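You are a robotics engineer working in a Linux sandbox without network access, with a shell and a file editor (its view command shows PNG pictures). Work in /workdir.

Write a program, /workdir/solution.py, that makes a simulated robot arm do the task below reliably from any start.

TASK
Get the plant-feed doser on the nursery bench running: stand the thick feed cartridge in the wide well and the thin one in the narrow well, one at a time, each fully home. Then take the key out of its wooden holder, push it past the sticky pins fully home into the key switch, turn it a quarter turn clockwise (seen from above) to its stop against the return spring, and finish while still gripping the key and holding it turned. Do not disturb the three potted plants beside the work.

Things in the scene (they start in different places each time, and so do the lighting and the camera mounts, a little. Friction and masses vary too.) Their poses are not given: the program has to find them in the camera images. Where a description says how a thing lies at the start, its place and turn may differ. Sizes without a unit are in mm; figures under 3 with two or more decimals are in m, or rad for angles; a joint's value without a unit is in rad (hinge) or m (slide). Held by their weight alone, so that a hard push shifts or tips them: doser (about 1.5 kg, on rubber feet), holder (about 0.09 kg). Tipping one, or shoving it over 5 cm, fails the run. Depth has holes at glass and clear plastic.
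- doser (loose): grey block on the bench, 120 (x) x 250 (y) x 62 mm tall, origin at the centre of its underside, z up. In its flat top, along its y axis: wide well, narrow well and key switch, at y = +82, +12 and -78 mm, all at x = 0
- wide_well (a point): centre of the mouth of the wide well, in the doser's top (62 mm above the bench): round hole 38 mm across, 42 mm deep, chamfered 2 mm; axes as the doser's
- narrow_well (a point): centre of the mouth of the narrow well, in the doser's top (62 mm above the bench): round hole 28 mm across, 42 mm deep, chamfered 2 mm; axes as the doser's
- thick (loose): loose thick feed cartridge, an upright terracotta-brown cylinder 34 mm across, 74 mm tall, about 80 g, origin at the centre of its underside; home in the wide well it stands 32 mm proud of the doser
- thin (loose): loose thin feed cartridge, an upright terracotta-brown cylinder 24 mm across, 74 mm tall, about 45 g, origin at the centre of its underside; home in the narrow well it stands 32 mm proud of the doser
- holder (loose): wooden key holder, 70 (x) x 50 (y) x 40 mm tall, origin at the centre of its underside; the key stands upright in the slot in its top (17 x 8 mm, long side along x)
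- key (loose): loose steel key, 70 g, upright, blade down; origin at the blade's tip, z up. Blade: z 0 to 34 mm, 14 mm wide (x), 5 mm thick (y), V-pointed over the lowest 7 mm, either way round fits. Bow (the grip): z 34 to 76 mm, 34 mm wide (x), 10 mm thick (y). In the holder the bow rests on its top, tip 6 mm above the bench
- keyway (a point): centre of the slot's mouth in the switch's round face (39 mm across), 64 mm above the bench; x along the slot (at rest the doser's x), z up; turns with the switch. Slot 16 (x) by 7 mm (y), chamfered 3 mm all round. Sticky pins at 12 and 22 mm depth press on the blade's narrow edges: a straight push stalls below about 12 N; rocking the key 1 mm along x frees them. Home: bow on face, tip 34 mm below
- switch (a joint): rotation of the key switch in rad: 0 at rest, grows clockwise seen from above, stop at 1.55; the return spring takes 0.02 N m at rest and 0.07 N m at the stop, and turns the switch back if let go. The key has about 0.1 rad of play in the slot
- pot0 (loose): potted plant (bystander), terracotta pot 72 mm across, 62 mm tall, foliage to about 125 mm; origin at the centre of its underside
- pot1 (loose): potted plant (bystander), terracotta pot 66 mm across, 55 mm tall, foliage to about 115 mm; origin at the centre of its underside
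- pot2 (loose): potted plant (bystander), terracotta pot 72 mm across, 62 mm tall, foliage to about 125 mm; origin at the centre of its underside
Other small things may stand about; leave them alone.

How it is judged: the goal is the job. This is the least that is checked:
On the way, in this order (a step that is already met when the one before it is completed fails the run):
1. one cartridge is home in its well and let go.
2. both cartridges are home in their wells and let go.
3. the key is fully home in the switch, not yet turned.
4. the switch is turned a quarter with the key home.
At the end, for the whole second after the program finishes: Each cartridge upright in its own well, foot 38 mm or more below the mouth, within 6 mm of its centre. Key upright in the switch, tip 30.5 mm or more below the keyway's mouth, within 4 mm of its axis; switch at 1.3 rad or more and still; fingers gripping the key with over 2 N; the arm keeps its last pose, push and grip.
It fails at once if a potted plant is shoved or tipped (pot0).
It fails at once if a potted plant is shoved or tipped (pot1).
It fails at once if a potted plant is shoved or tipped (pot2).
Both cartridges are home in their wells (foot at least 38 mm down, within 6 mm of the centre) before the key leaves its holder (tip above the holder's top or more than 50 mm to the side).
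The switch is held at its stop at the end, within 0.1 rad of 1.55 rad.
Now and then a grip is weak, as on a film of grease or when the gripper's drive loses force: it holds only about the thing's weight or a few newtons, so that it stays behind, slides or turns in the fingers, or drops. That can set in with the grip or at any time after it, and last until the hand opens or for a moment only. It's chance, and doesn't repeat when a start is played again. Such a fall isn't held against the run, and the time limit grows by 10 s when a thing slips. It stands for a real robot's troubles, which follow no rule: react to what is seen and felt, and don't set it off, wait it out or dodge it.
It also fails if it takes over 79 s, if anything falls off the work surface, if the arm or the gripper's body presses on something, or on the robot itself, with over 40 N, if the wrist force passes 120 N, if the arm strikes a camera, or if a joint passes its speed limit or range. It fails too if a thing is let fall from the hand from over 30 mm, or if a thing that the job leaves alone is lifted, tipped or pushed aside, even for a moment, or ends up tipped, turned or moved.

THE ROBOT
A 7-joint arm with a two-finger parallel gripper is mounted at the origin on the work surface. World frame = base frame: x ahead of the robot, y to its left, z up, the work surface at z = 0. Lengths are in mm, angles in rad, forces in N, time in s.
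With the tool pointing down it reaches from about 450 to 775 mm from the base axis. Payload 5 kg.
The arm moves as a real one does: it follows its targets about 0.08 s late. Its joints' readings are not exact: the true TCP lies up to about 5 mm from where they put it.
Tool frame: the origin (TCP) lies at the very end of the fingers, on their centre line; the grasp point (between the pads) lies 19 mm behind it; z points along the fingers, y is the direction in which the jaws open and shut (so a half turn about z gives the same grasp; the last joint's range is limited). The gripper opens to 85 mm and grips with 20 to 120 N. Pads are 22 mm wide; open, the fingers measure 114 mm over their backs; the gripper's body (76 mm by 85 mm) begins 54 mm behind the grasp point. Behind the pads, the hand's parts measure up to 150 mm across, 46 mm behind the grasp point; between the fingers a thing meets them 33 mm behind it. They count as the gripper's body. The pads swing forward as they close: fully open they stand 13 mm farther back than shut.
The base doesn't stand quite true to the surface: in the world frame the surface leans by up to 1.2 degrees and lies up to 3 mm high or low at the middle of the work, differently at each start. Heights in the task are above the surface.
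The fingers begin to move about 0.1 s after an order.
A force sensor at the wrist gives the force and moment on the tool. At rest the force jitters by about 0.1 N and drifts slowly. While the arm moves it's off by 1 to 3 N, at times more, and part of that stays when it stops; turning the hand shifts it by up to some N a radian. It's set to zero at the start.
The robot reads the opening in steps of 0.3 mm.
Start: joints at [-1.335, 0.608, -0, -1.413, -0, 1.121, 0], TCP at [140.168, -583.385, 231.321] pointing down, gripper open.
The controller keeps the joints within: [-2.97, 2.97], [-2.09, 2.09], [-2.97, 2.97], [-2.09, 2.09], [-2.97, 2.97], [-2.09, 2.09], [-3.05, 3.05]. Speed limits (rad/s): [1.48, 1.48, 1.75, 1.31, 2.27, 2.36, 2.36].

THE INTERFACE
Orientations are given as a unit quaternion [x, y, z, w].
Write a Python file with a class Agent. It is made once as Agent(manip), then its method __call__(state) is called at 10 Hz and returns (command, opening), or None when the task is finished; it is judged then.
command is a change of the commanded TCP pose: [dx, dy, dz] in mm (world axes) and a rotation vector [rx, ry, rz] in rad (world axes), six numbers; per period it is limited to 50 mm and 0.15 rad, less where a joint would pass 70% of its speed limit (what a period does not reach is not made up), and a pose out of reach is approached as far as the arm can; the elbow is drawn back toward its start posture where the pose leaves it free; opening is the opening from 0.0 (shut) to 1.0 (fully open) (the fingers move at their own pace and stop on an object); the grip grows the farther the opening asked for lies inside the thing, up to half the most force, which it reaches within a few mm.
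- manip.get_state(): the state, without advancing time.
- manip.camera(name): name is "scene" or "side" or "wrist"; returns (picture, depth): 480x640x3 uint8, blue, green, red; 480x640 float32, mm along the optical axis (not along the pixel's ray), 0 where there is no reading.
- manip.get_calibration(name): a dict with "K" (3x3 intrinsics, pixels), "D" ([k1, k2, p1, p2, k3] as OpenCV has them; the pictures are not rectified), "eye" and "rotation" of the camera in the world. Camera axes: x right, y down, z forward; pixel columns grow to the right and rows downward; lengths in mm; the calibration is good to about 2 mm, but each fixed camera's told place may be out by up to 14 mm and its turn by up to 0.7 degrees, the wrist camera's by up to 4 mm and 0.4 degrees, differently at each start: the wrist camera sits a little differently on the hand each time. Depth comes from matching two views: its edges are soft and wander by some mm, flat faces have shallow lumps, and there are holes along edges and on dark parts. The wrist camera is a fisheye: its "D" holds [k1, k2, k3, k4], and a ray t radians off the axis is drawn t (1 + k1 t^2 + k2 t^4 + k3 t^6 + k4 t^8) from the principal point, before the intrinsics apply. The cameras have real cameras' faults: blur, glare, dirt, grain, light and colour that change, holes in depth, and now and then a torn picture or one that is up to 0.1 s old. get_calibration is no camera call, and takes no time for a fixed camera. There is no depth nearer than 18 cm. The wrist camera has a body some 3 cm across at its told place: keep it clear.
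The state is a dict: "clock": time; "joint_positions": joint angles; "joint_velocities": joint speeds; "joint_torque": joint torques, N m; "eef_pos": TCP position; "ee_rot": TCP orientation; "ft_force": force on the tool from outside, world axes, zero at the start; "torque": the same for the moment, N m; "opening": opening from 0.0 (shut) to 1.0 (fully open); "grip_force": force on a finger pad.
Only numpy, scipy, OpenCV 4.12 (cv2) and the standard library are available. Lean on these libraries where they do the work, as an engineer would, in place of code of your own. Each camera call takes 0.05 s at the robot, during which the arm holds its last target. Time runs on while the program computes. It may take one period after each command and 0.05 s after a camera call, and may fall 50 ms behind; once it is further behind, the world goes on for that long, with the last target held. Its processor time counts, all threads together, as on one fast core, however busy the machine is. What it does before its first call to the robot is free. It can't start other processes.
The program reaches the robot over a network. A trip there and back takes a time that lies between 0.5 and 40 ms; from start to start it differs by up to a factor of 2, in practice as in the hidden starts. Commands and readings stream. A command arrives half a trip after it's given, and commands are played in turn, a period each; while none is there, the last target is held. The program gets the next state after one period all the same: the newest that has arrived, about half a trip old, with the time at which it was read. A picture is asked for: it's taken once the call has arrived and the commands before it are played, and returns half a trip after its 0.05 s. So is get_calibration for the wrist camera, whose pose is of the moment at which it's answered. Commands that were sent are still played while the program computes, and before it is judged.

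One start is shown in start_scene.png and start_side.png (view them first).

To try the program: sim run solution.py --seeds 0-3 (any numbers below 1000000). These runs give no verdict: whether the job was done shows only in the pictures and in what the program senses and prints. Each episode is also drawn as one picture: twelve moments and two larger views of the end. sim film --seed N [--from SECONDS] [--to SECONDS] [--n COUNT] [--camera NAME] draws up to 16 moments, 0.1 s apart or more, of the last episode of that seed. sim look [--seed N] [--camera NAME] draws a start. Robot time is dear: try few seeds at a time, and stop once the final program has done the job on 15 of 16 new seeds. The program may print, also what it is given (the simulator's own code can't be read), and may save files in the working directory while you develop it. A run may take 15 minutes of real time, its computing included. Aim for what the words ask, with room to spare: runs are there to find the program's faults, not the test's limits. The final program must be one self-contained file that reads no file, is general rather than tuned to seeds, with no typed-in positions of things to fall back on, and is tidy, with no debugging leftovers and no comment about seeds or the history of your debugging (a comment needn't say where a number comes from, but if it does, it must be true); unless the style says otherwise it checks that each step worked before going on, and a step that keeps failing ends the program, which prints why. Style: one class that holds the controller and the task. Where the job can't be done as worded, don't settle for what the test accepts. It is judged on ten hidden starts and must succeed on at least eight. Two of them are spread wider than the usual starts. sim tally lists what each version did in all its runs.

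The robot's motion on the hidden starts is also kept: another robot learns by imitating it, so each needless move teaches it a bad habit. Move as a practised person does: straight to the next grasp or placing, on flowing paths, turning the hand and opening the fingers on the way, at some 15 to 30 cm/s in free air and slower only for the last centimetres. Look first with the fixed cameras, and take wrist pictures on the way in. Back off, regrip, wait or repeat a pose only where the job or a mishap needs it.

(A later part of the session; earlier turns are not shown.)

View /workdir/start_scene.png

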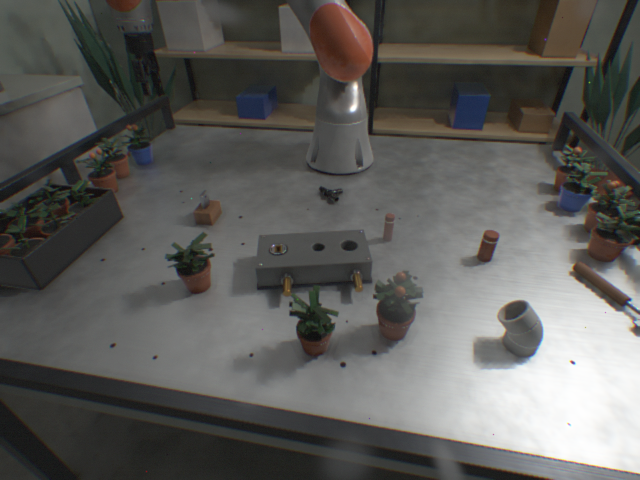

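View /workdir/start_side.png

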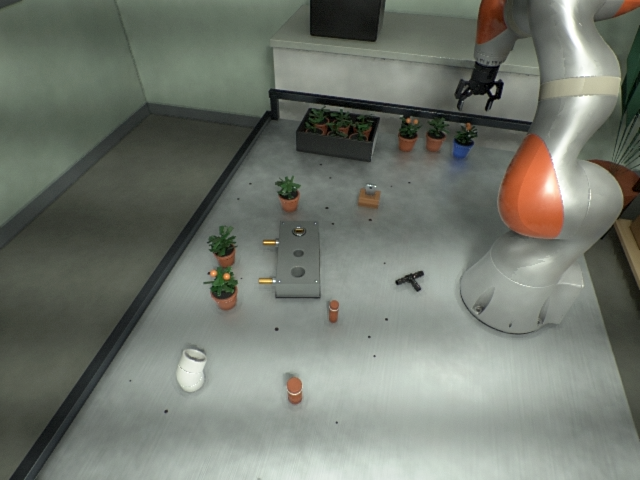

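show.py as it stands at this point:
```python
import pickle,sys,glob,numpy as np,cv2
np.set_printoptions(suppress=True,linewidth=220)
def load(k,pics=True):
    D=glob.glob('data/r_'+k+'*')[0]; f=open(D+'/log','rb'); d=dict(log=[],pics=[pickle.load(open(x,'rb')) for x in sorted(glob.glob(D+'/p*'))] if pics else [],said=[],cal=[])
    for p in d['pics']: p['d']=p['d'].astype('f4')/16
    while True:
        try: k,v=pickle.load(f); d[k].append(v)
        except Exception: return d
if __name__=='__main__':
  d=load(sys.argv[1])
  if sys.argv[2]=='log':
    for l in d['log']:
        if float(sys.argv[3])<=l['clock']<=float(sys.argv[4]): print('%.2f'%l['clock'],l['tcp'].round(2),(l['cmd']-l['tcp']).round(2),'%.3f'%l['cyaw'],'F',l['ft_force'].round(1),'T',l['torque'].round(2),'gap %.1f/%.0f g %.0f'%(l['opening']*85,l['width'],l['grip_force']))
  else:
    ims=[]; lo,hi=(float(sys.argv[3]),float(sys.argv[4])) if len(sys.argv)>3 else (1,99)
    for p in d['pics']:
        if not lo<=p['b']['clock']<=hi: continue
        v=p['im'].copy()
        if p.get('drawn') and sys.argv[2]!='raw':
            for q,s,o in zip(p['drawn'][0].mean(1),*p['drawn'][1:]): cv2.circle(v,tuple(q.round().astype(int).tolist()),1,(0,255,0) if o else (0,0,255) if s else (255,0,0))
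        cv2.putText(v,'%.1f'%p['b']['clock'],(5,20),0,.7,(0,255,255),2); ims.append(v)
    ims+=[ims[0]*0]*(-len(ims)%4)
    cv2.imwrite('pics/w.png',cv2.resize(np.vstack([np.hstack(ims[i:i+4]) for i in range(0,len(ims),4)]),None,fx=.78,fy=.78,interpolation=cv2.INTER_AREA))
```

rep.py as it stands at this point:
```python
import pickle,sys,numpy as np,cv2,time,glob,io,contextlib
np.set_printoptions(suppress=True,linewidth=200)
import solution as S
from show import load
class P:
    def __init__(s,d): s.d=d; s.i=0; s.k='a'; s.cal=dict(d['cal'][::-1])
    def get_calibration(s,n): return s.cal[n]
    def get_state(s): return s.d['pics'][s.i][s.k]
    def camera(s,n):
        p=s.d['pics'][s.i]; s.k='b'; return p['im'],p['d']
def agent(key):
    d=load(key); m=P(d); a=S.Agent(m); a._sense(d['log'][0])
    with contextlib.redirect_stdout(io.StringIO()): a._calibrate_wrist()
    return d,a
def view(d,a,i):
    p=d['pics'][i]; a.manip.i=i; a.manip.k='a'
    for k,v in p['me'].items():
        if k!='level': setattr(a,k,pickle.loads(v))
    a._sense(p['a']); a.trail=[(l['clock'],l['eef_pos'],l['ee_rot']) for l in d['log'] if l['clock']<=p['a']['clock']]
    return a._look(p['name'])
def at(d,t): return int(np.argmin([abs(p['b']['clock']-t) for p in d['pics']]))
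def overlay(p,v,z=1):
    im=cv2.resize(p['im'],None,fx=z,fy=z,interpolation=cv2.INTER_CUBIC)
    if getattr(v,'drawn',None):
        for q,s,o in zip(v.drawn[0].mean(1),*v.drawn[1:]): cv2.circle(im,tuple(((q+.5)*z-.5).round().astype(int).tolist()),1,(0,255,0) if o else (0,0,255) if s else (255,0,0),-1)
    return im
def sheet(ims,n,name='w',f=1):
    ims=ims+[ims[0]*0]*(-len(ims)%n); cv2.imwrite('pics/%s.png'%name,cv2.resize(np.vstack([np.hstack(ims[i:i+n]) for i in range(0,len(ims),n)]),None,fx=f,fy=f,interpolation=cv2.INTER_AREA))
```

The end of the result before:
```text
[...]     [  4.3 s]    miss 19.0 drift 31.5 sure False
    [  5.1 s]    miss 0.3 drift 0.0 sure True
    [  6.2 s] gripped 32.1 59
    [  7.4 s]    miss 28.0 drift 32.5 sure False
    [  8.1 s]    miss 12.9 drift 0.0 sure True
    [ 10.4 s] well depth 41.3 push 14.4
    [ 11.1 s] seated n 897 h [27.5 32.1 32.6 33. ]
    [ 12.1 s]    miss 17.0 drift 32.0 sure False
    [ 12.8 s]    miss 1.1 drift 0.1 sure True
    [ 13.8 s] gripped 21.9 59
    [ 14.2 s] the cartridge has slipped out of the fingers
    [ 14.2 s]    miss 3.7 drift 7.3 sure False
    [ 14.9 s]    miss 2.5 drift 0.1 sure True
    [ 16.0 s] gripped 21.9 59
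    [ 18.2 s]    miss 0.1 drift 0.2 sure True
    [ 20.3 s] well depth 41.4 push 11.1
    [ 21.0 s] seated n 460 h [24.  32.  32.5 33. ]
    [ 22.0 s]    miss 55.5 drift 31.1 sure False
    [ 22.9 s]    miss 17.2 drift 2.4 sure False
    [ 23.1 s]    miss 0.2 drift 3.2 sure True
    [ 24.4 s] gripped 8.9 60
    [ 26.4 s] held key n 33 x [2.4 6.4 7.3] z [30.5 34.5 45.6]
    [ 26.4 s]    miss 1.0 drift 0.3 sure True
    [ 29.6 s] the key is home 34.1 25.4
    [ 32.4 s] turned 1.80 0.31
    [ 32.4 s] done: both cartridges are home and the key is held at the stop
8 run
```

```bash
cd /workdir; cat > weak.py <<'E'
from show import *
import os
for D in sorted(glob.glob('data/r_*'),key=lambda D:os.path.getmtime(D+'/log'))[-int(sys.argv[1]):]:
    d=load(D[7:],False); L=d['log']; on=False; out=[]; n=0; t0=0
    for i,l in enumerate(L):
        closed=i>3 and all(x['width']==0 for x in L[i-4:i+1])
        if closed and not on: n+=1; t0=l['clock']; ev=None
        on=closed
        if closed and l['grip_force']<45 or (closed and l['opening']*85<5):
            if ev is None: ev=[n,round(l['clock']-t0,1),round(l['tcp'][2]),[]]; out.append(ev)
            ev[3].append('%.0f/%.1f'%(l['grip_force'],l['opening']*85))
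    print(D,'grips',n,'cpu',np.sort([l['cpu'] for l in L])[-3:].round(3),[(e[:3],len(e[3]),e[3][:4]) for e in out])
E
python3 weak.py 11; cat > t4.py <<'E'
from rep import *
import re
for D in sorted(glob.glob('data/r_*')):
    d=load(D[7:]); f=lambda p,k:pickle.loads(p['me'][k])
    P0=[p for p in d['pics'] if 'holder' in p['me']]; a,b=P0[0],P0[-1]
    ch=f(a,'cartridges'); fin=[]
    for i in (0,1):
        fin.append([f(p,'cartridges')[i] for p in P0 if not f(p,'cartridges')[i].home][-1].pos-ch[i].pos)
    o=(f(b,'doser').pos-f(a,'doser').pos)[:2]
    print(D,'doser',o.round(),'carts',(fin[0][:2]-o).round(),(fin[1][:2]-o).round(),'holder',((f(b,'holder').pos-f(a,'holder').pos)[:2]-o).round(),'yaw %.2f %.2f'%(f(b,'holder').yaw-f(a,'holder').yaw,f(b,'doser').yaw-f(a,'doser').yaw))
E
python3 t4.py; grep -A3 -e '22.0 s\] holder' out.txt; grep -B2 -e '21.2 s\]    miss 19' -e '20.7 s\]    miss 18' -e '12.1 s\]    miss 7.6' -e '5.6 s\]    miss 19.2' out.txt
```

```bash
cd /workdir; cat > t5.py <<'E'
from rep import *
ims=[]
for key,ts in [('1227.57',[22,22.9]),('1227.02',[20.5,21.2]),('1258.39',[20,20.7]),('1228.58',[11.5,12.1]),('1238.8',[4.8,5.6,5.8,24.2])]:
    d=load(key)
    for t in ts:
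        p=d['pics'][at(d,t)]; im=overlay(p,S.Record(drawn=p['drawn'])); cv2.putText(im,'%s %.1f'%(key,p['b']['clock']),(5,20),0,.7,(0,255,255),2); ims.append(im)
sheet(ims,4,f=.78)
E
python3 t5.py
```

View /workdir/pics/w.png

```text
data/r_1231.36_176.22 grips 3 cpu [0.053 0.054 0.478] []
data/r_1231.96_153.17 grips 3 cpu [0.048 0.051 0.566] []
data/r_1216.88_164.95 grips 5 cpu [0.058 0.059 0.551] [([3, 0.5, 121], 31, ['14/9.6', '9/9.9', '9/9.9', '9/9.9'])]
data/r_1228.58_170.54 grips 3 cpu [0.055 0.056 0.587] []
data/r_1227.02_154.50 grips 3 cpu [0.05  0.05  0.572] []
data/r_1238.80_195.33 grips 3 cpu [0.052 0.058 0.547] []
data/r_1223.64_167.26 grips 5 cpu [0.06  0.067 0.534] [([2, 0.2, 45], 2, ['3/23.9', '0/23.9']), ([3, 0.2, 47], 2, ['5/23.5', '1/23.9'])]
data/r_1203.51_151.98 grips 3 cpu [0.062 0.063 0.471] []
data/r_1258.39_176.57 grips 3 cpu [0.056 0.059 0.513] []
data/r_1226.86_187.03 grips 3 cpu [0.053 0.057 0.554] []
data/r_1227.57_179.42 grips 4 cpu [0.057 0.064 0.531] [([2, 0.2, 69], 2, ['5/23.5', '0/23.9'])]
data/r_1203.51_151.98 doser [  3. -15.] carts [-2.  3.] [1. 4.] holder [-10. -15.] yaw 0.01 -0.02
data/r_1216.88_164.95 doser [ 4. -2.] carts [10. -6.] [-2.  2.] holder [ -8. -13.] yaw -0.05 0.01
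data/r_1223.64_167.26 doser [-2. -5.] carts [-1. -2.] [ 0. -2.] holder [-10. -15.] yaw 0.10 -0.01
data/r_1226.86_187.03 doser [  4. -10.] carts [-1.  3.] [-1.  1.] holder [-19. -15.] yaw -0.06 0.00
data/r_1227.02_154.50 doser [-3.  1.] carts [ 8. -6.] [4. 3.] holder [-12. -13.] yaw 0.09 0.03
data/r_1227.57_179.42 doser [  1. -17.] carts [-0. -1.] [1. 0.] holder [-15. -19.] yaw 0.19 -0.01
data/r_1228.58_170.54 doser [-5. -5.] carts [-0. -2.] [ 5. -2.] holder [ -3. -21.] yaw -0.19 0.03
data/r_1231.36_176.22 doser [ -5. -14.] carts [-2.  2.] [ 2. -0.] holder [-14.  -8.] yaw -0.04 0.01
data/r_1231.96_153.17 doser [ 1. -2.] carts [-0. -1.] [-2.  2.] holder [ -9. -12.] yaw 0.07 -0.00
data/r_1238.80_195.33 doser [ 1. -5.] carts [4. 4.] [7. 1.] holder [-8. -7.] yaw -0.01 0.01
data/r_1258.39_176.57 doser [-2.  3.] carts [-5.  3.] [-1.  1.] holder [ -9. -17.] yaw 0.11 0.01
    [ 22.0 s] holder [ 450.  -306.    45.8] 0.64 -> [ 450.12 -307.16   45.81] 0.8980 q 1.00 0.74
    [ 22.0 s]    miss 55.5 drift 31.1 sure False
    [ 22.9 s] holder [ 454.  -286.    49.6] 0.90 -> [ 451.99 -290.04   49.52] 0.8244 q 0.81 0.97
    [ 22.9 s]    miss 17.2 drift 2.4 sure False
    [  4.8 s]    miss 18.9 drift 32.1 sure False
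    [  5.6 s] cartridge [557.6 418.1  13.4] top 73.7 -> [556.55 417.29  13.37] 34 q 0.63 0.40
    [  5.6 s]    miss 19.2 drift 0.0 sure False
--
    [ 20.5 s] holder [ 370.  -250.    42.3] -0.72 -> [ 360.34 -252.81   42.26] -0.5310 q 0.64 0.29
    [ 21.2 s] holder [ 370. -254.   42.] -0.72 -> [ 367.23 -249.97   42.03] -0.6287 q 0.87 0.66
    [ 21.2 s]    miss 19.0 drift 0.1 sure True
--
    [ 11.4 s] cartridge [404.3 224.3  15.1] top 73.5 -> [404.35 224.32  15.12] 34 q 0.00 0.00
    [ 12.1 s] cartridge [414.7 218.6  12.1] top 73.7 -> [413.71 218.41  12.09] 24 q 0.08 0.91
    [ 12.1 s]    miss 7.6 drift 0.5 sure True
--
    [ 20.0 s] holder [ 470.  -410.    48.4] -0.56 -> [ 469.24 -410.03   48.27] -0.4593 q 0.37 0.31
    [ 20.7 s] holder [ 474.  -410.    47.8] -0.56 -> [ 470.69 -408.61   47.73] -0.4521 q 1.00 0.47
    [ 20.7 s]    miss 18.5 drift 0.0 sure True
```

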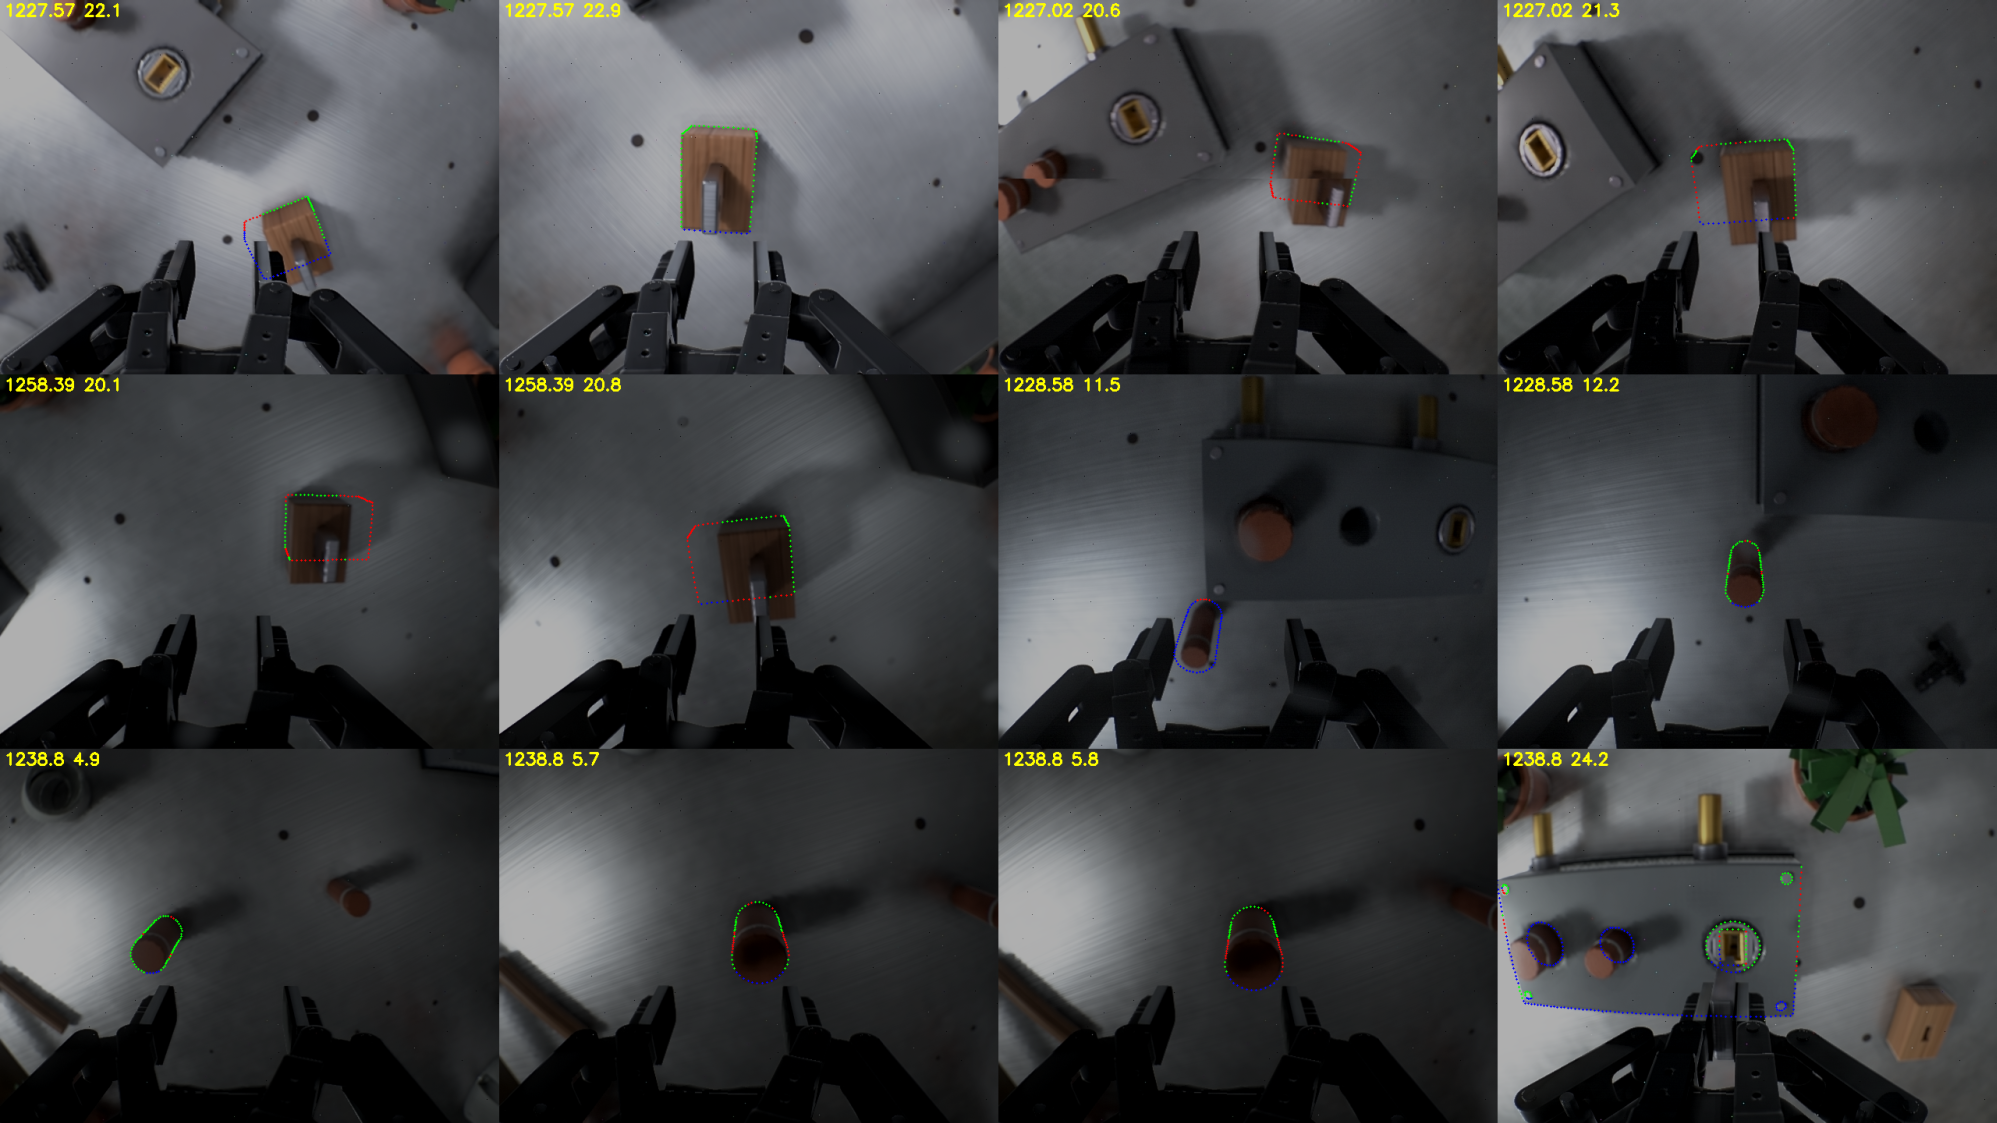

